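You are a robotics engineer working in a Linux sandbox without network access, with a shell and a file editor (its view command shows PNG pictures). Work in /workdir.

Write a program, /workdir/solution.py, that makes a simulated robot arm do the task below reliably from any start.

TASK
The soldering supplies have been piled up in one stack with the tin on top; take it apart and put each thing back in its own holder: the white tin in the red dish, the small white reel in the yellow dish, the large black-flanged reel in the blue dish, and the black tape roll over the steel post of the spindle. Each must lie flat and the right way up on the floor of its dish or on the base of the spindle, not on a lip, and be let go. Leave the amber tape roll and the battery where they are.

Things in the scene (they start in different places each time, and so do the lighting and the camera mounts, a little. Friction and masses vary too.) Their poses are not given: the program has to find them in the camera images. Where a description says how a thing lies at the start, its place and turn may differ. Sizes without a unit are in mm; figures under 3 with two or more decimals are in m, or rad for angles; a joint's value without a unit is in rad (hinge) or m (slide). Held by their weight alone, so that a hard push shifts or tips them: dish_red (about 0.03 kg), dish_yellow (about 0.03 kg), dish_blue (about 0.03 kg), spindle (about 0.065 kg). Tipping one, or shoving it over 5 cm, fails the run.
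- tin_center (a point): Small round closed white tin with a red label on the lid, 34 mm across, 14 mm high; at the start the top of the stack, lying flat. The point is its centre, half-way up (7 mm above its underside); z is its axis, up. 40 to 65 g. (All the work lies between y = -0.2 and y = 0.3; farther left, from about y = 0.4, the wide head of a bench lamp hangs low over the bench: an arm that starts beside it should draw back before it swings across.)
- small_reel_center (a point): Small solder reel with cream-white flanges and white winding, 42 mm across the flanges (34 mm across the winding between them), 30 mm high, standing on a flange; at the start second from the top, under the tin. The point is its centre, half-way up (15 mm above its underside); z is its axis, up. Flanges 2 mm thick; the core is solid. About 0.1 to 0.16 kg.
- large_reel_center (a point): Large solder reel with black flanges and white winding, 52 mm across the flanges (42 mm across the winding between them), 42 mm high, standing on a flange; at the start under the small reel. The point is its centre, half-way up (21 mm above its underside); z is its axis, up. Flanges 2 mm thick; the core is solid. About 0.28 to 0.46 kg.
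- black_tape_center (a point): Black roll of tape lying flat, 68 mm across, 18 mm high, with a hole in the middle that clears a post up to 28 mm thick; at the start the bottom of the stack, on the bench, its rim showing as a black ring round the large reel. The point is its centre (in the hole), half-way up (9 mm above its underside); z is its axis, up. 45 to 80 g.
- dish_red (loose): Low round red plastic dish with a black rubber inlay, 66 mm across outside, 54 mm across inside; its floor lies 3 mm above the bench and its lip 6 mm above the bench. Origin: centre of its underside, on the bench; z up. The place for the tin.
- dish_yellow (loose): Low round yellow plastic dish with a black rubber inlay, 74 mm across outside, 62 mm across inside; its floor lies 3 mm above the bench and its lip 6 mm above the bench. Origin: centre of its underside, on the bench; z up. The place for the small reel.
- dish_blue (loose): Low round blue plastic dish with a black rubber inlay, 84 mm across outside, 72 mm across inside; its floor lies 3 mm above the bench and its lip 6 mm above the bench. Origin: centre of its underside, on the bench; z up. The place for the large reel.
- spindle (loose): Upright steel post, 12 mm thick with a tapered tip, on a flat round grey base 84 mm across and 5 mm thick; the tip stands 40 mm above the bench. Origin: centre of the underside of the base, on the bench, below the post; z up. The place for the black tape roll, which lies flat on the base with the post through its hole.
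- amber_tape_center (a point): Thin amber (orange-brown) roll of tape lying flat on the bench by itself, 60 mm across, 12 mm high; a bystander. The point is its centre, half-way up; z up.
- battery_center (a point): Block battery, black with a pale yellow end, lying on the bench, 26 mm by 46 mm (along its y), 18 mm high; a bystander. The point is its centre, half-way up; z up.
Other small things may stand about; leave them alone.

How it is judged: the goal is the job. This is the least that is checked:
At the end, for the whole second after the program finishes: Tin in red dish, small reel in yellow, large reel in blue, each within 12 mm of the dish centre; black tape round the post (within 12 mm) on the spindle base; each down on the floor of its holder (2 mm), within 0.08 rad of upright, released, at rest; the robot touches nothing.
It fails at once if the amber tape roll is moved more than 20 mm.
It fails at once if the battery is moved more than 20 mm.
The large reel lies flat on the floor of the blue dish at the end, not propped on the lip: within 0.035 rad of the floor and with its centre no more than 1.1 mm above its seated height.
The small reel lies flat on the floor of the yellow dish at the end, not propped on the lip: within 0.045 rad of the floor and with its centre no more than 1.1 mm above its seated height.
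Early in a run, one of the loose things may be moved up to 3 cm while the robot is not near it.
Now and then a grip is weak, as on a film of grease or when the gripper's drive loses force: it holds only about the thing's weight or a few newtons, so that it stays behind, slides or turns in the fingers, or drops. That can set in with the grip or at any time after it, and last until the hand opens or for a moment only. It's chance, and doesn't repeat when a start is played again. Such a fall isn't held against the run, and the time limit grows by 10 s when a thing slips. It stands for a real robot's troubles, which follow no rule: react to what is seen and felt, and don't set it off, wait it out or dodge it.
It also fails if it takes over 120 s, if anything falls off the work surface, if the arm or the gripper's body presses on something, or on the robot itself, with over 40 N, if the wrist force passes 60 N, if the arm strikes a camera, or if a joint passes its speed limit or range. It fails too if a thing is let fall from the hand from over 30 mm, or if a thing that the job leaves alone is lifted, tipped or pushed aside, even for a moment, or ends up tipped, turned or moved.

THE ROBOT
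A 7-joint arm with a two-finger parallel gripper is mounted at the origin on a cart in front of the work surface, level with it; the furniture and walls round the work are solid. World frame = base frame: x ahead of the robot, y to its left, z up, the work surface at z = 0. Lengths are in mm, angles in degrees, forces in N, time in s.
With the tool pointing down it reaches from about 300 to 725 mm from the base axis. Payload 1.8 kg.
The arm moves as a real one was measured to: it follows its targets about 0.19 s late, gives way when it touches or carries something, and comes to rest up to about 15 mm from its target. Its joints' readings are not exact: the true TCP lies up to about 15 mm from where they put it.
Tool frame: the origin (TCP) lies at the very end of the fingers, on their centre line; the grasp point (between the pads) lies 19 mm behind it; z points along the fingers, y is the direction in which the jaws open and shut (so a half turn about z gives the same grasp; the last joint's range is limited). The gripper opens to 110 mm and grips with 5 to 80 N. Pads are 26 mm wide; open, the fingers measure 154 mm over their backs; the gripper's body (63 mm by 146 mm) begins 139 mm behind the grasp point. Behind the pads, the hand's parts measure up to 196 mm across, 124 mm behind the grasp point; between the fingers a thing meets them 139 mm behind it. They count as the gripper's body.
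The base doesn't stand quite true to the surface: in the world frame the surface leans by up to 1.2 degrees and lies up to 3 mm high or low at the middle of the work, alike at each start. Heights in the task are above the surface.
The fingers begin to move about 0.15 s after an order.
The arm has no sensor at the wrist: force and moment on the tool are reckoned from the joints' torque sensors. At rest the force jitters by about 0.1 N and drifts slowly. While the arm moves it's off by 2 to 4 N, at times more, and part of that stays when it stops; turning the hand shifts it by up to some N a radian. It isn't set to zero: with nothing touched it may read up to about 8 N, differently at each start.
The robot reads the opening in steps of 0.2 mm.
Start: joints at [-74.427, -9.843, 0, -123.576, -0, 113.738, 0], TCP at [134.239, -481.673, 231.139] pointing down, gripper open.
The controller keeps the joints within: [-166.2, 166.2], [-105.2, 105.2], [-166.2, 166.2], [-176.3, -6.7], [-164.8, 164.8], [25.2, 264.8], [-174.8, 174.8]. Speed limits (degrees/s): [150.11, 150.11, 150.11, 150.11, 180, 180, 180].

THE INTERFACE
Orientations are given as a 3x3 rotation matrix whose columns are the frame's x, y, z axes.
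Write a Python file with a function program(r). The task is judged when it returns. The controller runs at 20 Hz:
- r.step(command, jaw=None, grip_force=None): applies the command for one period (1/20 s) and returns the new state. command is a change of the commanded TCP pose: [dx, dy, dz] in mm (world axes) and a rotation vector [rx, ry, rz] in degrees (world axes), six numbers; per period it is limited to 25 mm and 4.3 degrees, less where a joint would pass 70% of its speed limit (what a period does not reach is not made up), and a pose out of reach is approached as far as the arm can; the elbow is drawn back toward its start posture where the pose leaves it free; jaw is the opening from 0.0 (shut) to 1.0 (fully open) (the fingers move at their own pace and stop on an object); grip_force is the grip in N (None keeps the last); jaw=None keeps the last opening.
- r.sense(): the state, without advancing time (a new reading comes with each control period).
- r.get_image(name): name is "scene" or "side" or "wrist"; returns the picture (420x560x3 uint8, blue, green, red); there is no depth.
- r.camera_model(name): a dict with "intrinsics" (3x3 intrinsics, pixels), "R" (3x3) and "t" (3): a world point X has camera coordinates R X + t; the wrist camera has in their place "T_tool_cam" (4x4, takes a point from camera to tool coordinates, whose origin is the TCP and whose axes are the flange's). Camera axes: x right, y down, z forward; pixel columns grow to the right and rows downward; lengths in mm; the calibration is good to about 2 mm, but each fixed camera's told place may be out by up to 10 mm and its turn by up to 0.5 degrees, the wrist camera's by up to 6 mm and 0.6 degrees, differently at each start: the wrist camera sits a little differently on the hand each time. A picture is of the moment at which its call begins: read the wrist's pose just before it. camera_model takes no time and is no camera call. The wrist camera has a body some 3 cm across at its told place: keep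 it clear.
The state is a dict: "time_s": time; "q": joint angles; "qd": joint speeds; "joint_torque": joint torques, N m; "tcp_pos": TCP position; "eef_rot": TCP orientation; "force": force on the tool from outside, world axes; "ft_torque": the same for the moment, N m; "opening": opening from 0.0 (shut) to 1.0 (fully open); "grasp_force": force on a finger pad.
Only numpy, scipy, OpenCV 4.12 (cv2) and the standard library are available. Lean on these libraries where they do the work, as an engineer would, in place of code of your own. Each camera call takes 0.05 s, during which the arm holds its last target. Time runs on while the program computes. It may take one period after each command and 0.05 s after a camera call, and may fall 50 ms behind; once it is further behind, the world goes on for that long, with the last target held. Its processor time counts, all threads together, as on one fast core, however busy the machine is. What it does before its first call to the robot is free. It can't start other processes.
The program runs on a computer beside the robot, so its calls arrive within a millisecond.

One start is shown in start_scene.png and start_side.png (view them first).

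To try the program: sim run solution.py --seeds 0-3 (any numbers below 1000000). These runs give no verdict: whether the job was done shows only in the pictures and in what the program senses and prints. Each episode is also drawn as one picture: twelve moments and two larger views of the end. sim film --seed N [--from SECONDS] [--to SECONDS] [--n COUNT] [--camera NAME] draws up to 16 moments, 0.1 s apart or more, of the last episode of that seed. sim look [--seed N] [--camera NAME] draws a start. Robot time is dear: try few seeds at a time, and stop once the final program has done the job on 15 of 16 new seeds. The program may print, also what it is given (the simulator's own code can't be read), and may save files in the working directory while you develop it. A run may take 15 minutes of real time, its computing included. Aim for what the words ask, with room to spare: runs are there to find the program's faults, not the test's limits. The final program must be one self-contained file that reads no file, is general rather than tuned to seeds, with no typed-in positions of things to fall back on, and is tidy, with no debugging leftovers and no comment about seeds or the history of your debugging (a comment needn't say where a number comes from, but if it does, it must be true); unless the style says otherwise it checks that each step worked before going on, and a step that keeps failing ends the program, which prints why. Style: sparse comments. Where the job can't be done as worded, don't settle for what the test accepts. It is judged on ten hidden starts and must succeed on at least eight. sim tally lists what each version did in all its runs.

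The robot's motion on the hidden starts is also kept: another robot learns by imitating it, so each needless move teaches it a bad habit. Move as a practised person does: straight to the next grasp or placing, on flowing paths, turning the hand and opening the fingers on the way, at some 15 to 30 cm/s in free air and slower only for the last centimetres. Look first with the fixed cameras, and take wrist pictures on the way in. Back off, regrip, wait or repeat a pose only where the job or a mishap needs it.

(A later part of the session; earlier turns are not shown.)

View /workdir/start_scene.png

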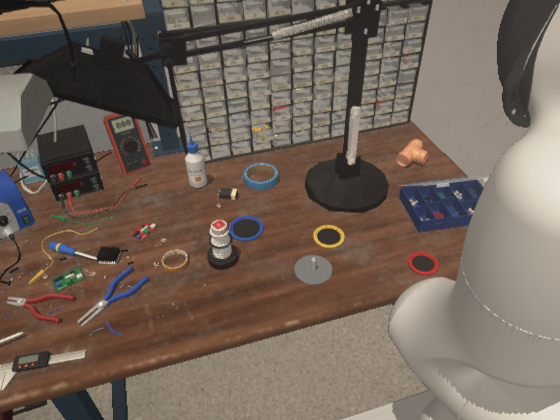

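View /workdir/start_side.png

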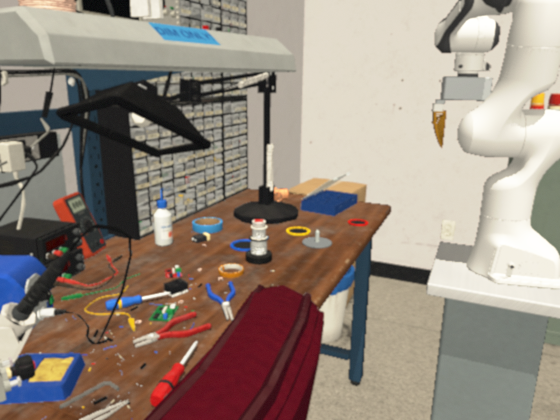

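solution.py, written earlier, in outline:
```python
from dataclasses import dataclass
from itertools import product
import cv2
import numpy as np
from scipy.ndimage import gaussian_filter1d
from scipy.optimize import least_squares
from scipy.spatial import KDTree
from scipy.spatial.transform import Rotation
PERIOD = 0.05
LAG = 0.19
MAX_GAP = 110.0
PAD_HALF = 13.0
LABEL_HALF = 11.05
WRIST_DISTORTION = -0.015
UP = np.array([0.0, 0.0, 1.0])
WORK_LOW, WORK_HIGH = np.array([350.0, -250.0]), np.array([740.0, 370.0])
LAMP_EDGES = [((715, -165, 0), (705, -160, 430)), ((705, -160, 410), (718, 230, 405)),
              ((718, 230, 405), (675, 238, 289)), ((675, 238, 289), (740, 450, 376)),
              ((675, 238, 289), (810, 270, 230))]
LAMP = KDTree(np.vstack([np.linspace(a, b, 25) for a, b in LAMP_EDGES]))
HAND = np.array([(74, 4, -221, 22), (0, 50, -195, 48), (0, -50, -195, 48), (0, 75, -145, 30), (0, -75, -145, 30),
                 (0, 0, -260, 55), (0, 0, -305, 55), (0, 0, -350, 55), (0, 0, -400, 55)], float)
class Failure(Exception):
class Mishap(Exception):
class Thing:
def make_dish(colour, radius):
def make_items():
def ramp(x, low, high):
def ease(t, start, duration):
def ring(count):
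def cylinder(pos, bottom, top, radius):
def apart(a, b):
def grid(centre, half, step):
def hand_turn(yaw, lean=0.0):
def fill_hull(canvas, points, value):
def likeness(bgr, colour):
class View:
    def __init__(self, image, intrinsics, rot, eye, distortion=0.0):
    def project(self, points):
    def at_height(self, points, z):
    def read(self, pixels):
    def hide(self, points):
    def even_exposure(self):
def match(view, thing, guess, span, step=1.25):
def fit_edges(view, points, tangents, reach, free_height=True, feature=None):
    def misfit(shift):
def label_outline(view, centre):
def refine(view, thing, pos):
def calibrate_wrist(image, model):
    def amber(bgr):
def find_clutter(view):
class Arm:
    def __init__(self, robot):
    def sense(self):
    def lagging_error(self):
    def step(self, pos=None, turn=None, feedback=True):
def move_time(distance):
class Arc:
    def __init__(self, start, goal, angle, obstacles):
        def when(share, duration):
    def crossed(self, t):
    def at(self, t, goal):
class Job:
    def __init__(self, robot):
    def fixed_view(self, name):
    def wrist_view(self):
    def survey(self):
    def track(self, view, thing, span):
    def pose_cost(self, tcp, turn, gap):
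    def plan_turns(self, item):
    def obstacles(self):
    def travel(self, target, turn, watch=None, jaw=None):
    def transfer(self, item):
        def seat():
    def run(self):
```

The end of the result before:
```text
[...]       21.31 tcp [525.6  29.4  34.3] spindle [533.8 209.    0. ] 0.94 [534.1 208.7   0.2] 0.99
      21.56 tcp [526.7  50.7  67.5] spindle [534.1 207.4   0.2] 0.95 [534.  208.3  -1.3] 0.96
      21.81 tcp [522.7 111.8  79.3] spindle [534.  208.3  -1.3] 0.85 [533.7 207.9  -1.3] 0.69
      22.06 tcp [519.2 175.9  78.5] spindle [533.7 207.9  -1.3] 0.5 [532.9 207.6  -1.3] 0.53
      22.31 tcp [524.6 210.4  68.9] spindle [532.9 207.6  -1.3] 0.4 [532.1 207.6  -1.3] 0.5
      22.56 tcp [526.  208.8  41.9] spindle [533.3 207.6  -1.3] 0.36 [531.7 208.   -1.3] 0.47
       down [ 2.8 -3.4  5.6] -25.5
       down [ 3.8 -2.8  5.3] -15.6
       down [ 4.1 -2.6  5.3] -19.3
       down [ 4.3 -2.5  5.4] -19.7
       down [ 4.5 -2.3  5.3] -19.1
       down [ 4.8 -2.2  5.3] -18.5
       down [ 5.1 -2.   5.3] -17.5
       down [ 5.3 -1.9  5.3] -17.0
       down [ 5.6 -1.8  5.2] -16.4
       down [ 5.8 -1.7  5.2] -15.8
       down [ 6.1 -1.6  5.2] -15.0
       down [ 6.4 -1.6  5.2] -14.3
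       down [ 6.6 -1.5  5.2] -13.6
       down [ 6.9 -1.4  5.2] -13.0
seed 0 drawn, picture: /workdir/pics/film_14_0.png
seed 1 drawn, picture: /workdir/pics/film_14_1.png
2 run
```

```bash
cd /workdir; cat > c.py <<'E'
import pickle,numpy as np,cv2,sys
from scipy.spatial.transform import Rotation as Ro
np.set_printoptions(precision=1,suppress=True,linewidth=200)
log,ims=pickle.load(open('d/run_20363.pkl','rb'))
c=ims[0][1]['tcp_pos'].copy(); R=Ro.from_matrix(ims[0][1]['eef_rot']); D=Ro.from_matrix(np.diag([1,-1,-1]))
for d,j,s in log:
    c=c+d[:3]; R=Ro.from_rotvec(d[3:],degrees=True)*R
    if 7.9<s['time_s']<13: print('%.2f'%s['time_s'],c,s['tcp_pos'],(R*D).as_rotvec(degrees=True),(Ro.from_matrix(s['eef_rot'])*D).as_rotvec(degrees=True),s['force'],'%.1f'%(s['opening']*110),round(s['grasp_force'],1))
I=[]
for n,s,im,m in ims[2:]:
    i=cv2.resize(im[130:310,180:380],None,fx=1.2,fy=1.2); cv2.putText(i,'%.2f'%s['time_s'],(2,14),0,.5,(0,255,0)); I.append(i)
I+=[0*I[0]]*(-len(I)%7)
cv2.imwrite('m.png',np.vstack([np.hstack(I[i:i+7]) for i in range(0,len(I),7)]))
E
python3 c.py
```

View /workdir/m.png

```text
7.95 [ 485.6 -115.7   18.9] [ 477.  -116.6   16. ] [ 1.  -0.6  0.2] [0.2 0.1 0.1] [-2.8  0.8 -4.9] 45.9 0.8
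8.00 [ 486.7 -115.8   25. ] [ 477.1 -116.4   15.8] [ 1.  -0.6  0.2] [0.2 0.1 0.2] [-3.5  0.7 -4.4] 45.9 1.0
8.05 [ 487.9 -114.8   32.7] [ 477.8 -116.6   16.2] [ 1.  -0.6  0.2] [0.1 0.1 0.2] [-3.4  1.1 -5.6] 45.9 0.5
8.10 [ 489.1 -112.1   42. ] [ 479.3 -116.9   17.1] [ 0.9 -0.6  0.2] [ 0.1 -0.1  0.2] [-3.5  1.5 -7.3] 45.9 0.0
8.15 [ 490.3 -107.7   52.4] [ 481.7 -117.2   18.8] [ 0.9 -0.6  0.2] [ 0.1 -0.3  0.2] [-3.9  1.  -7.8] 45.9 0.0
8.20 [ 491.2 -101.6   63.4] [ 484.3 -117.    21.6] [ 0.9 -0.6  0.2] [ 0.1 -0.4  0.3] [-4.   0.3 -8.4] 45.9 0.0
8.25 [491.8 -93.8  74.7] [ 486.6 -115.9   26.1] [ 0.9 -0.5  0.1] [ 0.1 -0.4  0.4] [-4.7 -0.8 -8.4] 45.9 0.0
8.30 [492.2 -84.4  85.8] [ 488.9 -113.6   32.5] [ 0.9 -0.5  0.1] [ 0.2 -0.4  0.7] [-4.7 -0.8 -8.1] 45.9 0.0
8.35 [492.4 -73.4  96.3] [ 491.2 -109.9   40.8] [ 0.9 -0.4  0.1] [ 0.3 -0.4  0.8] [-4.5 -2.  -7.8] 45.9 0.0
8.40 [492.6 -60.8 105.8] [ 493.5 -104.5   50.8] [ 0.8 -0.4  0. ] [ 0.4 -0.3  0.9] [-5.3 -1.3 -7.7] 45.9 0.0
8.45 [493.  -47.1 113.9] [495.6 -97.2  61.9] [ 0.8 -0.4 -0. ] [ 0.5 -0.4  0.9] [-4.5 -1.5 -7. ] 45.9 0.0
8.50 [493.5 -32.6 120.4] [497.6 -87.8  73.7] [ 0.7 -0.3 -0.1] [ 0.6 -0.4  0.8] [-3.4 -1.4 -7.1] 45.9 0.0
8.55 [494.1 -17.5 125. ] [499.4 -76.3  85.5] [ 0.7 -0.3 -0.1] [ 0.6 -0.5  0.8] [-4.1 -0.8 -6.5] 54.6 0.0
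8.65 [495.7   5.5 127.6] [501.8 -48.  106.4] [ 0.6 -0.2 -0.2] [ 0.6 -0.7  0.9] [-4.3 -0.4 -5.1] 63.0 0.0
8.70 [496.4  21.4 128.8] [502.4 -33.5 114.3] [ 0.5 -0.1 -0.2] [ 0.5 -0.9  1. ] [-4.6 -0.1 -4.9] 63.7 0.0
8.75 [497.   37.2 129.2] [502.5 -19.4 120.1] [ 0.4 -0.  -0.3] [ 0.5 -1.   1. ] [-3.8 -0.4 -5.8] 63.9 0.0
8.80 [497.7  52.3 128.7] [502.2  -4.8 123.9] [ 0.4  0.1 -0.3] [ 0.4 -1.   1. ] [-3.8 -0.9 -5.6] 63.9 0.0
8.90 [499.7  72.8 127.5] [501.2  25.7 126.9] [ 0.3  0.2 -0.4] [ 0.3 -1.   0.9] [-3.8  0.6 -6.5] 63.9 0.0
8.95 [501.2  85.3 126.3] [500.4  39.8 127.1] [ 0.3  0.3 -0.5] [ 0.3 -0.9  1. ] [-5.4 -0.4 -5.9] 63.9 0.0
9.00 [503.1  97.2 125.1] [499.4  52.6 127.1] [ 0.3  0.5 -0.5] [ 0.3 -0.9  0.9] [-5.4 -1.4 -5.4] 63.9 0.0
9.05 [505.3 107.7 123.9] [498.7  64.9 127. ] [ 0.2  0.6 -0.6] [ 0.3 -0.9  0.8] [-6.2 -1.7 -6.9] 63.9 0.0
9.15 [508.4 121.4 122.7] [498.9  88.8 126.3] [ 0.2  0.7 -0.6] [ 0.4 -0.8  0.6] [-5.   0.6 -6. ] 63.9 0.0
9.20 [510.7 128.7 121.5] [499.5  99.1 125.6] [ 0.2  0.8 -0.6] [ 0.4 -0.7  0.6] [-4.8 -0.3 -5.2] 63.9 0.0
9.25 [512.7 134.8 119.2] [500.5 108.1 124.9] [ 0.1  0.8 -0.7] [ 0.5 -0.6  0.5] [-5.3 -0.6 -5.1] 63.9 0.0
9.30 [514.6 139.2 115.6] [501.9 116.4 124.1] [ 0.   0.9 -0.7] [ 0.6 -0.5  0.4] [-4.8 -0.4 -4.9] 63.9 0.0
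9.40 [516.4 142.9 108.9] [505.6 131.  121.6] [-0.   1.  -0.7] [ 0.8 -0.3  0.2] [-4.3  0.6 -5.9] 63.9 0.0
9.45 [517.7 143.1 103.2] [507.1 136.6 119.6] [-0.1  1.  -0.7] [ 1.  -0.2  0.1] [-4.9  0.5 -5.6] 63.9 0.0
9.50 [518.9 142.3  97. ] [508.1 140.5 117. ] [-0.3  1.  -0.8] [1. 0. 0.] [-3.8  0.3 -5.9] 63.9 0.0
9.55 [520.1 141.3  90.6] [508.6 143.  113.6] [-0.4  1.  -0.8] [ 1.   0.3 -0. ] [-4.1  0.2 -5.1] 63.9 0.0
9.65 [521.3 140.4  82.1] [508.7 144.1 104.4] [-0.5  0.9 -0.7] [ 0.7  1.  -0.1] [-4.7 -0.3 -4.6] 63.9 0.0
9.70 [522.5 139.6  77.1] [509.  143.7  99.2] [-0.6  0.8 -0.7] [ 0.6  1.3 -0.2] [-4.6 -0.6 -5. ] 63.9 0.0
9.75 [523.7 138.8  73.1] [509.8 142.9  94. ] [-0.6  0.7 -0.7] [ 0.5  1.4 -0.2] [-4.7 -0.7 -5. ] 63.9 0.0
9.80 [524.8 138.1  70.6] [511.  141.9  88.6] [-0.7  0.6 -0.7] [ 0.5  1.5 -0.2] [-4.5 -0.5 -4.7] 63.9 0.0
9.90 [525.3 137.9  69.9] [513.8 139.7  78.4] [-0.8  0.5 -0.7] [ 0.3  1.4 -0.3] [-4.4 -0.4 -4.1] 63.9 0.0
9.95 [525.6 137.9  70. ] [514.7 138.8  74.2] [-0.8  0.3 -0.7] [ 0.3  1.5 -0.3] [-4.3 -0.8 -4. ] 63.9 0.0
10.00 [525.6 138.1  70.6] [515.3 138.2  71. ] [-0.8  0.2 -0.7] [ 0.2  1.5 -0.3] [-4.9 -1.4 -4.5] 63.9 0.0
10.05 [525.6 138.4  71.6] [515.8 137.9  68.7] [-0.9  0.1 -0.6] [ 0.2  1.5 -0.3] [-5.3 -0.5 -4.7] 63.9 0.0
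10.10 [525.5 138.7  72.8] [516.2 137.8  67.6] [-0.9 -0.  -0.6] [ 0.2  1.4 -0.3] [-5.  -0.3 -4.2] 63.9 0.0
10.15 [525.2 139.1  74. ] [516.7 138.   67.4] [-0.9 -0.1 -0.6] [ 0.1  1.4 -0.3] [-4.9 -0.2 -4.2] 63.9 0.0
10.20 [524.9 139.5  75.2] [517.2 138.6  67.7] [-0.9 -0.3 -0.6] [ 0.1  1.3 -0.3] [-5.1 -0.6 -4.7] 63.9 0.0
10.25 [524.5 139.7  76.4] [517.8 139.4  68.1] [-0.9 -0.4 -0.6] [ 0.1  1.2 -0.2] [-5.  -0.8 -4.9] 63.9 0.0
10.30 [524.  139.7  77.6] [518.3 140.3  68.6] [-0.9 -0.5 -0.6] [ 0.1  1.1 -0.2] [-4.7 -1.2 -5. ] 63.9 0.0
10.35 [523.3 139.6  78.8] [518.8 141.3  69.1] [-1.  -0.6 -0.5] [ 0.1  1.  -0.2] [-4.9 -1.3 -5.1] 63.9 0.0
10.40 [522.6 139.3  80. ] [519.1 142.1  69.6] [-1.  -0.7 -0.5] [ 0.1  0.9 -0.1] [-4.8 -0.9 -5.4] 63.9 0.0
10.45 [521.8 138.8  81.2] [519.2 142.6  70.2] [-1.  -0.8 -0.5] [ 0.1  0.8 -0.1] [-4.9 -0.7 -5.9] 63.9 0.0
10.50 [521.  138.2  82.3] [519.6 143.1  71.1] [-1.  -1.  -0.5] [ 0.1  0.7 -0.1] [-4.9 -0.4 -6.1] 63.9 0.0
10.55 [520.1 137.6  83.2] [520.1 143.3  72.3] [-1.  -1.  -0.5] [ 0.1  0.6 -0.1] [-5.1 -0.2 -6.3] 63.9 0.0
10.60 [519.1 136.9  83.9] [520.8 143.4  73.6] [-1.  -1.1 -0.5] [ 0.1  0.5 -0.1] [-4.9 -0.1 -6.1] 63.9 0.0
10.65 [518.  136.1  84.4] [521.5 143.3  75.1] [-1.  -1.2 -0.5] [ 0.1  0.3 -0.1] [-4.6 -0.1 -6.1] 63.9 0.0
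10.70 [516.8 135.4  84.5] [522.2 143.   76.6] [-1.  -1.2 -0.5] [ 0.1  0.1 -0.1] [-4.2  0.3 -6. ] 63.9 0.0
10.75 [515.6 134.7  84.3] [522.5 142.5  77.8] [-1.  -1.2 -0.5] [ 0.1  0.  -0.1] [-4.5  0.5 -5.9] 63.9 0.0
10.80 [514.4 134.2  83.9] [522.2 141.8  78.8] [-1.  -1.2 -0.5] [ 0.  -0.1 -0.2] [-4.2  0.7 -5.7] 63.9 0.0
10.85 [513.2 133.8  83.3] [521.5 141.   79.4] [-1.  -1.2 -0.5] [-0.  -0.1 -0.2] [-4.1  1.1 -5.2] 63.9 0.0
10.90 [512.  133.5  82.6] [520.3 140.1  79.7] [-1.  -1.2 -0.5] [-0.1 -0.1 -0.3] [-3.8  1.3 -5.2] 63.9 0.0
10.95 [512.  133.5  82.6] [518.9 139.3  79.7] [-1.  -1.2 -0.5] [-0.1 -0.  -0.3] [-3.5  1.3 -5.6] 63.9 0.0
11.00 [512.  133.5  82.6] [517.3 138.5  79.4] [-1.  -1.2 -0.5] [-0.2  0.  -0.3] [-3.2  1.3 -5.9] 63.9 0.0
11.05 [512.  133.5  82.6] [515.8 137.9  79. ] [-1.  -1.2 -0.5] [-0.2  0.1 -0.3] [-3.3  1.  -5.7] 63.9 0.0
11.10 [512.  133.5  82.6] [514.7 137.5  78.6] [-1.  -1.2 -0.5] [-0.2  0.1 -0.3] [-3.6  0.7 -5.9] 54.8 0.0
11.15 [512.  133.5  82.6] [514.  137.3  78.4] [-1.  -1.2 -0.5] [-0.3  0.1 -0.3] [-4.3  2.5 -5.8] 38.3 1.1
11.20 [512.  133.5  82.6] [513.9 137.1  78.5] [-1.  -1.2 -0.5] [-0.3  0.1 -0.2] [-3.7  1.2 -7.2] 34.3 30.3
11.25 [512.2 134.   83.1] [513.8 137.   78.5] [-1.  -1.2 -0.4] [-0.3  0.  -0.2] [-3.8  1.1 -6.1] 34.3 30.4
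11.30 [512.5 134.6  85.5] [513.8 137.   78.5] [-1.  -1.2 -0.4] [-0.3  0.  -0.2] [-3.9  1.  -6.4] 34.3 30.4
11.35 [512.7 135.1  89.1] [513.8 137.   78.5] [-0.9 -1.2 -0.4] [-0.4  0.  -0.2] [-3.8  0.8 -6.9] 34.3 30.3
11.40 [511.7 135.2  93.3] [513.8 137.   78.6] [-0.9 -1.2 -0.4] [-0.4 -0.  -0.2] [-4.1  0.7 -7.9] 34.3 30.3
11.45 [508.8 134.4  97.3] [513.9 137.2  78.9] [-0.8 -1.2 -0.4] [-0.4 -0.  -0.2] [-4.1  0.7 -8.5] 34.3 30.3
11.55 [501.7 132.2 102.1] [514.9 137.6  81.3] [-0.8 -1.2 -0.4] [-0.3 -0.3 -0.2] [-4.6  0.9 -9.2] 34.3 30.3
11.60 [495.6 130.6 103.8] [515.6 137.8  83.4] [-0.7 -1.2 -0.4] [-0.3 -0.5 -0.1] [-4.5  1.  -8.9] 34.3 30.3
11.65 [488.1 128.6 105. ] [515.5 137.6  85.7] [-0.7 -1.1 -0.4] [-0.3 -0.7 -0.1] [-3.8  1.2 -8.8] 34.3 30.3
11.70 [479.6 126.2 106.2] [514.  136.9  88.1] [-0.7 -1.  -0.4] [-0.3 -0.8 -0.1] [-2.9  1.3 -8.8] 34.3 30.3
11.80 [466.5 122.2 105.4] [506.3 133.6  92.4] [-0.6 -0.9 -0.3] [-0.5 -0.9 -0.2] [-2.   1.4 -8.4] 34.3 30.3
11.85 [457.7 119.5 103.3] [501.1 131.4  94.1] [-0.6 -0.8 -0.3] [-0.6 -0.9 -0.2] [-2.   1.  -8.5] 34.3 30.3
11.90 [449.  116.9  99.4] [495.2 129.1  95.3] [-0.5 -0.7 -0.3] [-0.7 -0.8 -0.2] [-0.6  1.3 -8. ] 34.3 30.3
11.95 [441.  114.6  93.9] [487.7 126.3  95.7] [-0.4 -0.6 -0.3] [-0.9 -0.7 -0.3] [-0.4  1.6 -7.5] 34.3 30.3
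12.05 [430.8 111.9  83.2] [469.  119.3  93.3] [-0.3 -0.6 -0.3] [-1.3 -0.  -0.4] [-3.3  0.5 -8.2] 34.3 30.3
12.10 [425.2 111.   74.7] [459.4 115.9  90.9] [-0.2 -0.6 -0.3] [-1.5  0.3 -0.5] [-3.5  0.6 -6.9] 34.3 30.3
12.15 [420.8 110.7  65.5] [451.4 113.1  87.7] [-0.  -0.6 -0.2] [-1.6  0.5 -0.5] [-2.3  0.7 -6.3] 34.3 30.3
12.20 [418.  111.1  56.4] [444.4 110.8  82.9] [ 0.1 -0.7 -0.2] [-1.6  0.5 -0.5] [-3.3  1.2 -6.2] 34.3 30.3
12.30 [418.3 112.   44.2] [431.8 107.8  69. ] [ 0.2 -0.7 -0.2] [-1.5  0.3 -0.5] [-5.   1.6 -6.9] 34.3 30.3
12.35 [419.3 113.2  36.6] [426.  106.8  61.4] [ 0.3 -0.7 -0.1] [-1.4  0.3 -0.5] [-5.4  2.  -6.4] 34.3 30.3
12.40 [420.8 114.3  30.1] [421.5 106.3  54.6] [ 0.4 -0.8 -0.1] [-1.4  0.2 -0.4] [-6.   1.  -6.6] 34.3 30.3
12.45 [422.2 115.4  24.8] [418.6 106.4  48.2] [ 0.6 -0.8 -0.1] [-1.2  0.1 -0.4] [-5.3  1.  -7.1] 34.3 30.3
12.55 [423.5 116.8  20.3] [416.4 107.6  36.4] [ 0.7 -0.8 -0.1] [-0.9 -0.3 -0.3] [-4.   1.1 -6.7] 34.3 30.3
12.60 [424.7 118.   18.8] [416.3 108.3  31.4] [ 0.8 -0.8 -0. ] [-0.8 -0.3 -0.3] [-3.9  1.3 -6.9] 34.3 30.3
12.65 [424.7 118.   17.6] [416.6 109.1  27.2] [ 0.8 -0.8 -0. ] [-0.7 -0.3 -0.3] [-3.5  1.4 -6.8] 34.3 30.3
12.70 [424.7 118.   16.4] [417.7 110.   23.7] [ 0.8 -0.8 -0. ] [-0.6 -0.4 -0.3] [-3.2 -0.4  4.1] 34.3 31.9
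12.75 [424.7 118.   15.2] [420.7 110.7  23.1] [ 0.8 -0.8 -0. ] [-0.4 -0.7 -0.3] [-5.9  1.1  3.1] 34.1 32.3
12.80 [424.7 118.   14. ] [422.  111.1  23.3] [ 0.8 -0.8 -0. ] [-0.4 -0.8 -0.3] [-3.9  1.7 -2.6] 34.3 31.3
12.85 [424.7 118.   14. ] [422.5 111.3  23.1] [ 0.8 -0.8 -0. ] [-0.3 -0.9 -0.3] [-4.9  0.9 -0.3] 34.1 31.6
12.90 [424.7 118.   14. ] [422.6 111.3  23. ] [ 0.8 -0.8 -0. ] [-0.3 -0.9 -0.3] [-5.7  0.7  1.5] 34.1 31.9
12.95 [424.7 118.   14. ] [422.6 111.3  23.1] [ 0.8 -0.8 -0. ] [-0.3 -0.9 -0.3] [-5.5  0.5  1. ] 34.1 31.8
```

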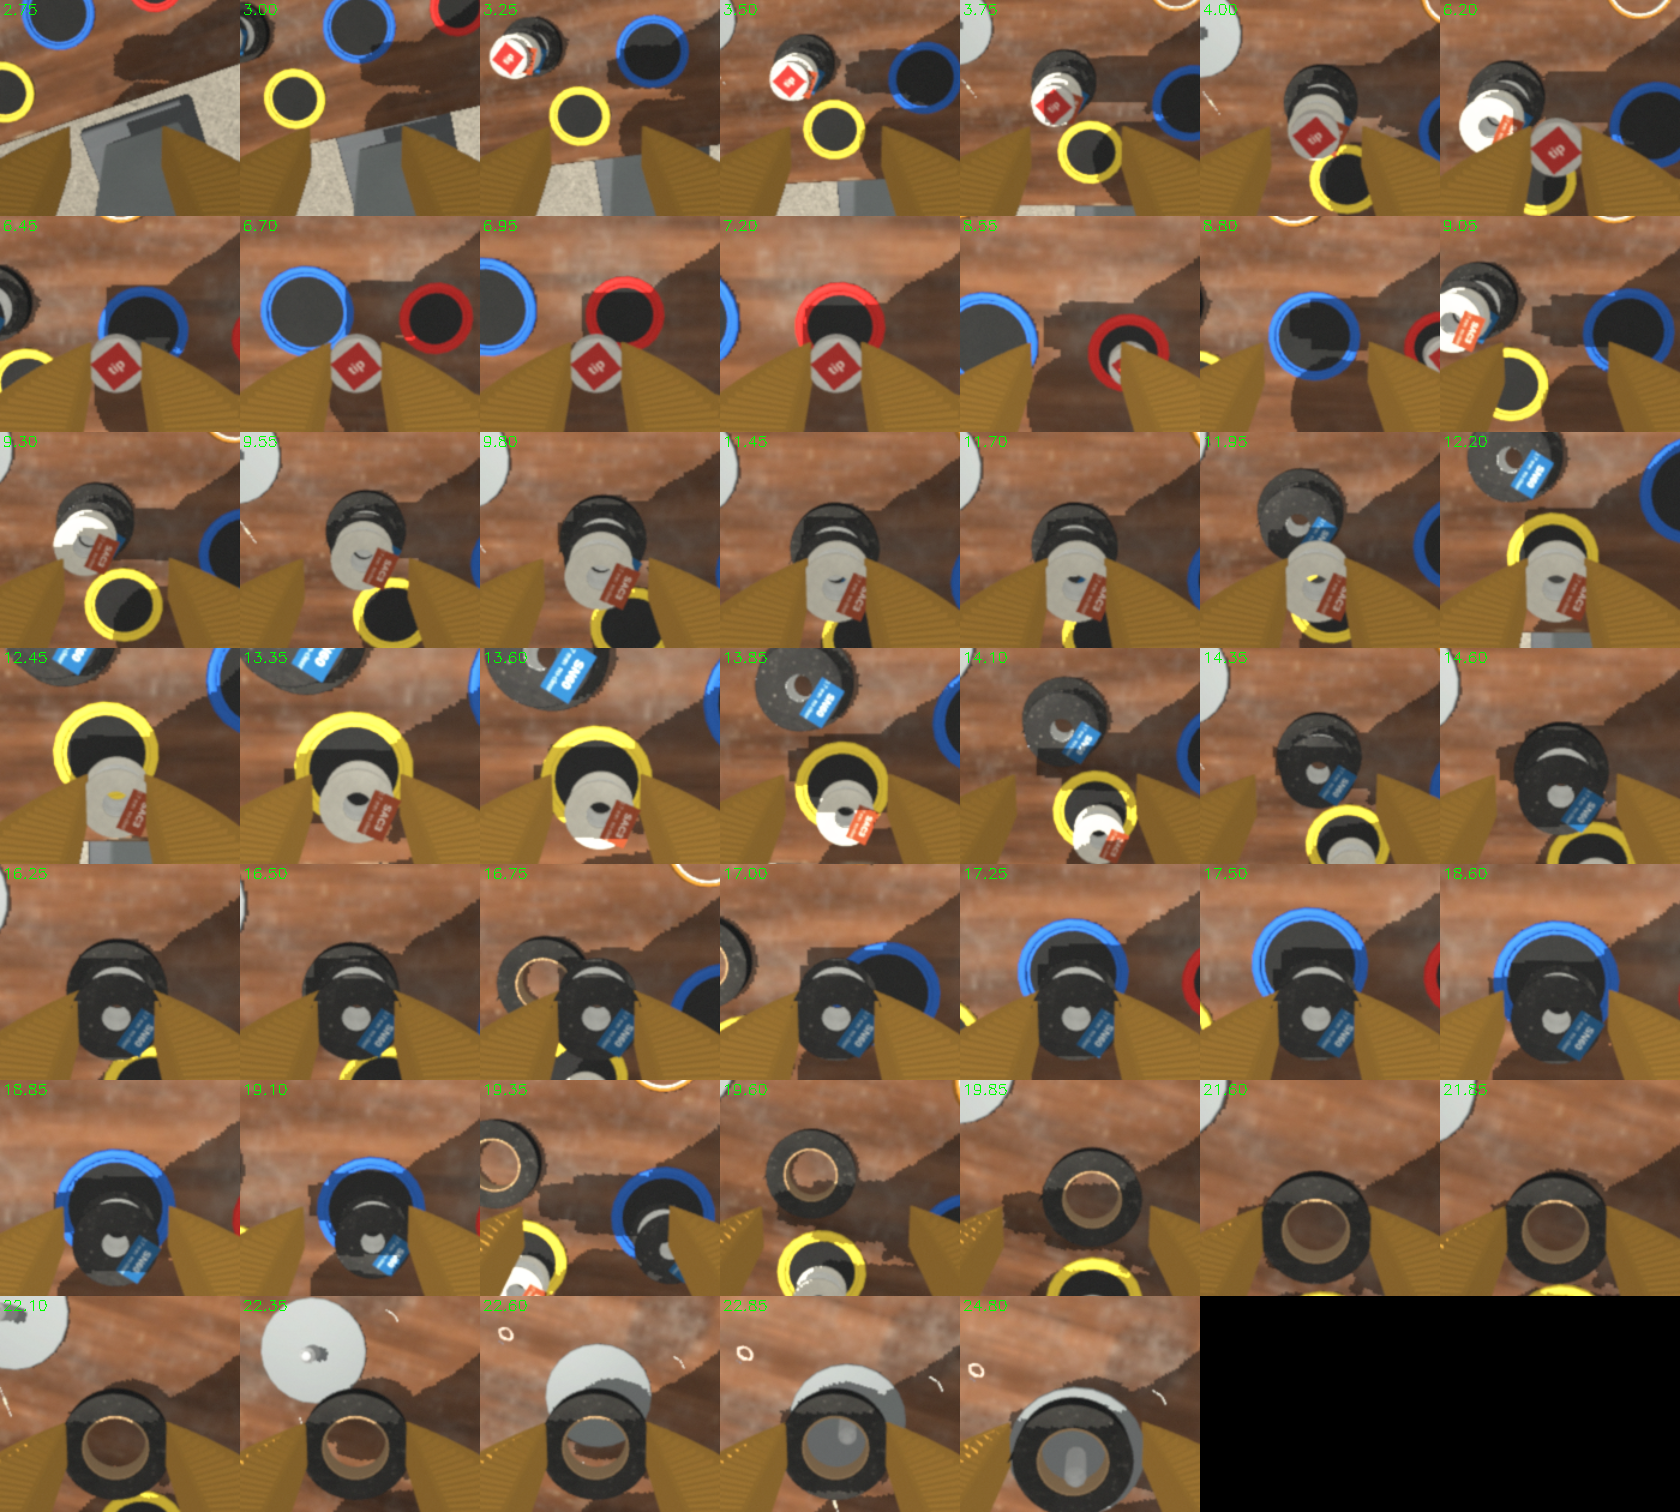

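```bash
cd /workdir; cat > armfit.py <<'E'
import os; os.environ['OPENBLAS_NUM_THREADS']='1'
import pickle,numpy as np
from scipy.spatial.transform import Rotation as Ro
np.set_printoptions(precision=2,suppress=True,linewidth=200)
A=[0,0,0,.0825,-.0825,0,.088];Dd=[.333,0,.316,0,.384,0,0];AL=np.array([0,-1,1,1,-1,1,1])*np.pi/2
MS=[4.97,.65,3.23,3.59,1.23,1.67,.74,1.2]
CM=[(0,0,-.05),(0,-.03,0),(.028,.039,-.067),(-.053,.104,.027),(-.012,.041,-.038),(.06,-.014,-.01),(.01,0,.06),(0,0,.16)]
TOOL=.107+.23
def kin(q):
    T=np.eye(4);F=[]
    for a,d,al,t in zip(A,Dd,AL,q):
        c,s,ca,sa=np.cos(t),np.sin(t),np.cos(al),np.sin(al)
        T=T@np.array([[c,-s,0,a],[s*ca,c*ca,-sa,-d*sa],[s*sa,c*sa,ca,d*ca],[0,0,0,1]]);F.append(T)
    F=np.array(F);z=F[:,:3,2];o=F[:,:3,3];p=o[6]+TOOL*z[6];M=np.zeros((7,7))
    for i,(m,c) in enumerate(zip(MS,CM)):
        i=min(i,6);k=(np.arange(7)<=i)[:,None];Jv=np.cross(z,o[i]+F[i,:3,:3]@c-o)*k;M+=m*Jv@Jv.T+m*.004*(z*k)@(z*k).T
    return p,T[:3,:3],np.vstack([np.cross(z,p-o).T,z.T]),M
Q0=np.radians([-74.427,-9.843,0,-123.576,0,113.738,0]); TOOL+=kin(Q0)[0][2]-.231139
def ik(q,p,R):
    for i in range(3):
        pp,RR,J,_=kin(q);Ji=np.linalg.pinv(J)
        q=q+Ji@np.r_[p-pp,Ro.from_matrix(R@RR.T).as_rotvec()]+(i==0)*.1*(np.eye(7)-Ji@J)@(Q0-q)
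    return q
P0=np.r_[400,15,37,2, 40,30,50,25,35,25,10, 4,6,5,5,3,2,1, 1,1,1,1,.5,.3,.3, .3,.1,1, .05]
dt=.0125
def adv(P,q,v,qc,J,M,ext):
    I=np.eye(7);a=J[:3].T@J[:3];b=J[3:].T@J[3:];c=lambda i:P[:,i,None,None]
    K=c(0)*a+c(1)*b+P[:,4:11,None]*I;D=c(2)*a+c(3)*b+P[:,11:18,None]*I
    M=M*c(27)+I*np.where(np.arange(7)<4,P[:,25:26],P[:,26:27])[:,None]
    rhs=M@v[...,None]+dt*(K@(qc-q)[...,None]+ext[...,None]);H=M+dt*D;w=v
    for _ in range(3): w=np.linalg.solve(H+dt*I*(P[:,18:25]/np.sqrt(w*w+1e-6))[:,None],rhs)[...,0]
    return q+dt*w,w
if __name__=='__main__':
    data=[]
    for f,T in (('p2_20363',16),('p2_41311',16),('p3_20363',9),('run_20363',5.3),('run_41311',4.8)):
        log,ims=pickle.load(open(f'd/{f}.pkl','rb'));p,R,_,_=kin(Q0);q=Q0;ts=[-1];Q=[Q0];S=[ims[0][1]];last=S[0]['tcp_pos']
        rv=Ro.from_matrix(np.diag([1.,-1,-1])@S[0]['eef_rot'].T).as_rotvec(degrees=True);u=lambda i:(lambda t:t*t*(3-2*t))(min(i/60,1))
        for i,l in enumerate(log):
            if len(l)==2: d=np.r_[l[0]-last,rv*(u(i+1)-u(i))];last=l[0]
            else: d=l[0]
            p=p+d[:3]/1e3;R=Ro.from_rotvec(d[3:],degrees=True).as_matrix()@R;q=ik(q,p,R);ts.append(l[-1]['time_s']-.05);Q.append(q);S.append(l[-1])
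        t=np.arange(0,T,dt);st=[s['time_s'] for s in S];qm=np.radians([np.interp(t,st,[s['q'][j] for s in S]) for j in range(7)]).T
        data.append((np.array(Q)[np.searchsorted(ts,t+1e-6)-1],qm,[kin(x)[2:] for x in qm]))
        print(np.degrees(data[-1][0][-1]-qm[-1]))
    def res(X):
        P=P0*np.exp(X[:,:29]);out=[]
        for qc,qm,JM in data:
            q=np.tile(qm[0],(len(X),1));v=0*q
            for i,(J,M) in enumerate(JM):
                k=np.maximum(i-P[:,28]/dt,0);k0=k.astype(int);w=(k-k0)[:,None]
                if i%4==0: out.append((q-qm[i])@J.T*[1e3,1e3,1e3,200,200,100])
                q,v=adv(P,q,v,qc[k0]*(1-w)+qc[np.minimum(k0+1,len(qc)-1)]*w,J,M,X[:,29:])
        return np.hstack(out+[X*3])
    x=np.zeros(36)
    for it in range(14):
        r=res(np.vstack([x,x+.02*np.eye(36)]));Jc=(r[1:]-r[0]).T/.02
        C=np.array([x-np.linalg.solve(Jc.T@Jc+l*np.eye(36),Jc.T@r[0]) for l in (1,30,300,3000,3e4)]);e=(res(C)**2).sum(1);x=C[e.argmin()]
    print(r[0][:-36].reshape(-1,6).std(0));print(P0*np.exp(x[:29]),x[29:]);np.save('d/arm.npy',x)
E
time python3 armfit.py
```

```bash
cd /workdir; cat > off.py <<'E'
import pickle,numpy as np,cv2
from solution import *
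np.set_printoptions(precision=1,suppress=True,linewidth=200)
class Fake:
    def __init__(s,ims): s.ims=ims; s.i=0
    def sense(s): return s.ims[s.i][1]
    def get_image(s,n): return s.ims[s.i][2]
    def camera_model(s,n): return s.ims[s.i][3]
def views(f):
    log,ims=pickle.load(open(f'd/{f}.pkl','rb')); r=Fake(ims); j=Job(r)
    for r.i in range(len(ims)):
        if ims[r.i][0]=='wrist': yield j,j.wrist_view(),ims[r.i][2]
E
cat > a.py <<'E'
from off import *
for f,p0,ts in (('run_20363',(518,138,7),((2,4.1),(8.7,9.9),(18,20))),('run_41311',(525,28,8),((2,4),(8.1,9),(18,19.4))),('p3_20363',(518,138,7),((2,9),))):
  for j,v,raw in views(f):
    if not any(a<j.arm.time<b for a,b in ts): continue
    p=np.array(p0,float); u=ring(90)
    for it,l in zip(j.items[:3],(90,60,18)):
        if j.arm.time<17: v.hide(cylinder(p,l,l+it.height,it.radius+2))
    for reach in (4,2,1.5):
        z=np.where(u[:,:2]@(v.eye-p)[:2]>34,0,18)
        sh,share=fit_edges(v,p+34*u+z[:,None]*UP,np.cross(UP,u),reach,reach<4); p+=sh
    o=label_outline(v,match(v,j.items[0],np.array(p0)+90*UP,20)[0]+14*UP) if j.arm.time<8 else None
    ex=''
    if o:
        c=o[0].mean(0); g=lambda k:np.median([raw[int(y),int(x)] for x,y in v.project(c+k*(o[0]-c))+.5],0); ex=(g(.75),g(1.27),refine(v,j.items[0],c-14*UP)[0][2].round(1)-90)
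    print('%.2f'%j.arm.time,j.arm.pos,p,round(share,2),*ex)
E
python3 a.py
```

```text
[-34.29   0.84  33.77  -0.48  -3.41   1.19   1.68]
[-29.77   1.92  29.68  -0.32 -12.16   0.57   7.41]
[-38.3    0.61  38.79  -0.46  -3.36   1.04   3.02]
[-24.87  -1.09  25.16  -1.23  -0.59  -0.54   1.77]
[-20.09  -1.43  20.31  -1.41  -0.88   0.48   1.57]
[3.05 1.63 6.39 1.48 2.55 0.7 ]
[ 68.94   0.91   0.84   0.14  25.    61.29 223.82  56.72  89.8   36.45   1.21   3.42  10.95  40.97  12.47  15.06   4.84   0.25   0.07   1.18   1.36   0.77   2.54   0.81   0.03   0.35   0.01   0.04
   0.1 ] [ 0.17  0.96 -0.53 -0.12 -0.67  0.15  0.  ]

real	0m16.997s
user	0m16.704s
sys	0m0.111s
```

```text
2.75 [384.2 -37.6 235.4] [519.7 141.7  -5.8] 0.2
3.00 [421.3  13.2 235.6] [518.3 131.4  26.1] 0.29
3.25 [460.   58.9 232. ] [519.5 148.4 -71.2] 0.0
3.50 [490.   92.6 222.4] [ 515.9  150.2 -113.7] 0.22 [ 69.  77. 250.] [245.5 251.  252. ] 7.0
3.75 [508.3 117.5 188.2] [519.1 135.1   3.7] 0.42 [ 40.  44. 147.] [178. 195. 207.] 7.0
4.00 [518.2 137.6 137.7] [518.4 137.    6.2] 0.42 [ 40.  44. 150.] [148. 158. 162.] 7.0
8.80 [502.2  -4.8 123.9] [519.3 134.1   7.1] 0.36
9.05 [498.7  64.9 127. ] [519.3 135.    3.2] 0.3
9.30 [501.9 116.4 124.1] [520.3 134.2  29. ] 0.33
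9.55 [508.6 143.  113.6] [518.  137.7   6.9] 0.37
9.80 [511.  141.9  88.6] [517.8 138.1   6.9] 0.37
18.60 [477.6   0.3  33.8] [518.3 136.7   6.5] 0.83
18.85 [486.7  -0.3  43.7] [518.5 136.6   6.5] 0.79
19.10 [495.5  11.4  71.8] [518.5 136.2   6.3] 0.76
19.35 [498.8  55.9  83.4] [518.5 136.6   6.8] 0.66
19.60 [501.1 114.   80.5] [517.6 138.1   6.2] 0.8
19.85 [505.  146.1  50.6] [516.7 138.8   5.2] 0.8
2.41 [ 381.6 -129.5  232.5] [526.2  23.3  13. ] 0.37
2.66 [420.1 -82.5 236.7] [523.5  25.  -10.3] 0.27
2.91 [460.4 -43.6 234.1] [524.8  24.2  10.9] 0.18
3.16 [494.  -13.2 219.8] [524.8  22.7   3.9] 0.2
3.41 [515.8   9.3 181.4] [525.3  23.7  10.2] 0.27
3.66 [528.9  26.6 132.4] [524.9  25.5   8. ] 0.46 [ 46.5  54.5 182. ] [156.5 176.5 193. ] 8.0
8.16 [544.  -53.4 116.9] [525.5  25.2  10.5] 0.41
8.41 [526.6  11.4 123.6] [525.1  27.1   8.2] 0.46
8.66 [518.1  36.7 113.4] [524.9  28.7  11.7] 0.38
8.91 [514.6  33.9  94.1] [524.6  29.3   6.9] 0.34
18.06 [423.1 -57.6  31.7] [524.7  26.5   8.1] 0.87
18.31 [433.3 -61.1  43.5] [524.8  26.2   7.8] 0.91
18.56 [446.  -57.1  71.5] [524.7  25.4   7.9] 0.91
18.81 [466.5 -31.   88.3] [524.8  25.7   8.2] 0.98
19.06 [497.8  11.2  83. ] [524.7  27.1   7.4] 0.99
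19.31 [518.1  35.6  48.7] [524.   28.1   6.7] 0.98
2.25 [375.8 -82.  246.1] [517.6 124.6  33.5] 0.39
2.70 [435.8  29.9 254.9] [516.2 144.6 -48.5] 0.2
3.15 [482.9 109.2 257.8] [518.4 142.2 -68.3] 0.12 [ 70.  77. 250.] [245.5 251.  252. ] 7.0
3.60 [506.4 141.7 256.4] [ 512.2  136.4 -115.6] 0.2 [ 39.5  44.  145. ] [142.  151.5 155.5] 7.0
4.05 [508.4 141.4 256.7] [519.3 133.8  -9.4] 0.32 [ 40.  44. 146.] [142. 152. 156.] 7.0
4.50 [508.2 141.7 256.9] [519.3 133.8  -9.1] 0.34 [ 39.5  43.5 145. ] [141. 151. 157.] 7.0
4.55 [508.2 141.7 256.9] [519.4 133.8  -8.3] 0.36 [ 40.  44. 146.] [142. 152. 157.] 7.0
5.70 [509.4 143.2 219.5] [519.3 135.1   1.8] 0.38 [ 40.  43. 147.] [143.5 154.  157. ] 7.0
6.85 [509.5 143.  169. ] [518.8 136.4   4.4] 0.37 [ 40.  44. 149.] [146.5 158.  161.5] 7.0
8.00 [509.6 142.8 134.9] [518.3 137.2   5.3] 0.4
8.95 [509.7 142.7 126.2] [518.3 137.4   6.1] 0.39
```

```bash
cd /workdir; python3 - <<'E'
s=open('armfit.py').read()
s=s.replace("def ik(q,p,R):","def ik(q,p,R,q3=0):").replace("Ji=np.linalg.pinv(J)","J=np.vstack([J,np.eye(7)[2]])").replace("q=q+Ji@np.r_[p-pp,Ro.from_matrix(R@RR.T).as_rotvec()]+(i==0)*.1*(np.eye(7)-Ji@J)@(Q0-q)","q=q+np.linalg.solve(J,np.r_[p-pp,Ro.from_matrix(R@RR.T).as_rotvec(),q3-q[2]])")
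s=s.replace("q=ik(q,p,R);","q=ik(q,p,R,np.radians(log[min(i+3,len(log)-1)][-1]['q'][2]));").replace("print(np.degrees(data[-1][0][-1]-qm[-1]))","print(np.degrees(data[-1][0][-1]-qm[-1]),np.degrees(qm[-1]))")
open('armfit.py','w').write(s)
E
python3 armfit.py
```

```text
[-0.35  0.22  0.15 -0.5   0.9   1.27 -1.42] [ -10.09    3.68   -3.35 -140.11   -0.54  143.18  -12.49]
[-0.26  0.13  0.07 -0.52 -0.4   1.22 -0.79] [ -11.17   13.59   -1.92 -126.03    1.06  138.97  -12.95]
[ 0.5  -0.04 -0.23 -0.46 -1.48  1.07  1.66] [   9.63    1.72    5.4  -126.21    1.31  127.22   13.75]
[ 1.21 -1.61 -1.03 -1.25  0.75 -0.5   0.81] [  -3.22    3.24   18.71 -128.39   -2.73  132.08   16.62]
[ 1.23 -1.48 -1.03 -1.41 -0.73  0.49  1.46] [ -15.02    1.72   18.34 -129.89   -1.36  131.95   18.88]
[0.7  0.79 0.87 0.41 0.3  0.31]
[156.52   4.95  13.77   1.    67.34  29.48 124.93   6.31 101.91  34.75  11.51  10.31   6.05  16.63   3.63  12.49   4.07   1.3    0.43   0.57   0.72   0.39   3.19   0.94   0.35   0.11   0.19   0.6
   0.08] [ 0.3   0.3   0.1  -0.24 -0.32  0.12 -0.04]
```

```bash
cd /workdir; cat > tune.py <<'E'
from armfit import *
import solution as S,sys
x=np.load('d/arm.npy');rng=np.random.default_rng(0)
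stops=[(134.2,-481.7,231.1),(515,140,100),(480,-120,12),(515,140,70),(420,110,15),(515,140,40),(650,20,25),(430,250,10),(580,255,12),(560,-50,70),(440,-150,15)]
refs=[];yaw=-74.4;ends=[]
for k,(a,b) in enumerate(zip(stops,stops[1:])):
    a,b=np.array(a,float),np.array(b,float);arc=S.Arc(a,b,abs(yaw),[(a,60,a[2]+30*(k>0)),(b,60,b[2]+35)]);t=0;n=0
    while t<arc.duration+.85:
        n+=1;skip=n%5==0 and t<arc.duration-.2;t+=.025 if skip else .05
        p=arc.at(t,b+10*S.UP)-10*S.UP*S.ease(t,arc.duration-.3,.7)
        refs.append((np.r_[p,0,0,yaw*(1-arc.crossed(t))],skip,t-arc.duration,b,(k%2)*(.5+k*.35)))
    yaw=0
R=np.array([r[0] for r in refs]);D=Ro.from_matrix(np.diag([1.,-1,-1]));U=np.r_[[1e3]*3,[57.3]*3]
def run(G,delay,show=False):
    n=len(G);P=np.tile(P0*np.exp(x[:29]),(n,1));q=np.tile(Q0,(n,1));v=0*q;qr=Q0;H=[q]*12;bias=np.zeros((n,6));cost=0;e0=0*bias;u0=0*bias
    ex=lambda i:G[:,[i,i,i+1,i+2,i+2,i+2]]
    for i,(r,skip,te,b,w) in enumerate(refs):
        qm=np.median(q,0);p,Rm,J,M=kin(qm);X=np.r_[p*1e3,(Ro.from_matrix(Rm)*D).as_euler('zxy',degrees=True)[[1,2,0]]]+(q-qm)@J.T*U
        e=np.stack([np.interp(i-G[:,0]/.05,np.arange(len(R)),R[:,j]) for j in range(6)],1)-X
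        if not skip:
            sp=np.linalg.norm(R[max(i-1,0),:3]-R[max(i-5,0),:3])/.2;gate=1/(1+(sp/(100*G[:,1:2]))**2)
            bias+=.05*(ex(5)*gate*e-G[:,11:12]*(1-gate)*bias)
            u=bias+ex(2)*e+ex(8)*(e-e0)/.05
            cost=cost+.05*((u-u0)**2).sum(1);u0=u
            qr=ik(qr,r[:3]/1e3,(Ro.from_euler('z',r[5],degrees=True)*D).as_matrix());qc=qr+(u/U)@np.linalg.pinv(kin(qr)[2]).T
        e0=e
        for _ in range(4): H.append(qc);q,v=adv(P,q,v,H[-1-delay],J,M,np.tile(x[29:]-J[2]*w,(n,1)))
        cost=cost+.01*(e**2).sum(1)
        if te>.35: cost=cost+((X[:,:2]-b[:2])**2).sum(1)+(X[:,3:5]**2).sum(1)*.5+(te>.6)*2*(X[:,2]-b[2])**2
        if show and (.35<te<.401 or .6<te<.651): print(round(te,2),X[0,:3]-b,X[0,3:])
    return np.nan_to_num(cost,nan=1e9)
m=np.log([.22,1,.8,.8,.3,3,3,1,.1,.1,.03,.5]);s=np.full(12,.5);s[0]=.15
for it in range(14):
    Z=m+s*rng.normal(size=(80,12));c=run(np.exp(Z),6)+run(np.exp(Z),8);E=Z[np.argsort(c)[:12]];m=E.mean(0);s=.5*s+.6*E.std(0)
print(np.exp(m),c.min());print(run(np.exp(m)[None],6,True));print(run(np.r_[.2,1,[0]*10][None],6,True))
E
time python3 tune.py
```

```text
[0.24 0.98 1.21 0.34 0.38 5.19 3.37 0.33 0.01 0.06 0.06 0.79] 994.0761962572951
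0.38 [0.53 0.52 3.47] [-0.1   0.44 -0.6 ]
0.63 [0.31 0.27 1.98] [-0.08  0.37 -0.56]
0.39 [-0.53  0.43  1.76] [ 0.09  0.56 -0.15]
0.64 [0.26 0.25 1.42] [ 0.06  0.43 -0.14]
0.39 [0.59 0.08 2.35] [-0.12  0.42  0.7 ]
0.64 [1.28 0.18 1.53] [-0.09  0.32  0.68]
0.36 [-2.39 -0.04  1.79] [-0.15  0.49  0.19]
0.61 [0.03 0.22 0.59] [-0.14  0.44  0.14]
0.36 [1.32 0.07 3.6 ] [-0.14  0.37  0.58]
0.61 [0.92 0.22 1.14] [-0.12  0.31  0.58]
0.36 [-1.15  0.15  1.08] [-0.12  0.88 -0.51]
0.61 [0.32 0.38 1.16] [-0.11  0.73 -0.48]
0.39 [-2.19 -0.94  2.13] [-0.15  0.24  0.71]
0.64 [-0.36 -0.11  0.59] [-0.11  0.17  0.67]
0.36 [-0.54 -0.3   1.94] [-0.43  0.78 -0.57]
0.61 [0.39 0.17 0.68] [-0.4   0.73 -0.54]
0.37 [-0.72  0.38  2.16] [-0.06  0.36 -0.25]
0.62 [0.1  0.35 0.87] [-0.07  0.27 -0.23]
0.38 [-3.    0.86 -0.1 ] [ 0.25  0.9  -0.07]
0.63 [ 0.35 -0.14  0.42] [ 0.18  0.71 -0.04]
[471.51]
0.38 [-2.23  0.86  3.1 ] [-0.18  0.71 -0.82]
0.63 [-1.47  1.11  2.8 ] [-0.14  0.56 -0.79]
0.39 [-4.76  2.39  0.43] [ 0.17  0.88 -0.43]
0.64 [-3.91  2.23 -0.11] [ 0.14  0.75 -0.41]
0.39 [-6.99 -0.58  2.98] [-0.17  0.59  1.01]
0.64 [-6.27 -0.45  1.41] [-0.15  0.53  1.  ]
0.36 [-6.36  1.36  0.86] [-0.27  0.91  0.69]
0.61 [-5.91  1.32 -1.43] [-0.26  0.88  0.67]
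0.36 [-7.49 -2.27  3.82] [-0.18  0.56  0.76]
0.61 [-6.76 -1.95  1.64] [-0.17  0.52  0.77]
0.36 [-12.44   0.34  -5.47] [-0.15  1.32 -0.59]
0.61 [-11.17   0.46  -6.81] [-0.14  1.22 -0.57]
0.39 [-2.54 -0.32  4.23] [-0.32  0.52  1.07]
0.64 [-2.2  -0.15  2.44] [-0.3   0.48  1.06]
0.36 [-13.39  -3.39  -6.83] [-0.63  1.28 -0.61]
0.61 [-12.13  -2.92  -8.62] [-0.61  1.23 -0.6 ]
0.37 [-2.04  0.81  4.31] [-0.06  0.67 -0.52]
0.62 [-1.44  0.87  2.58] [-0.06  0.59 -0.5 ]
0.38 [-8.52  4.41 -5.75] [ 0.42  1.48 -0.33]
0.63 [-7.98  4.23 -7.3 ] [ 0.39  1.4  -0.32]
[9450.95]

real	0m48.720s
user	0m48.463s
sys	0m0.098s
```

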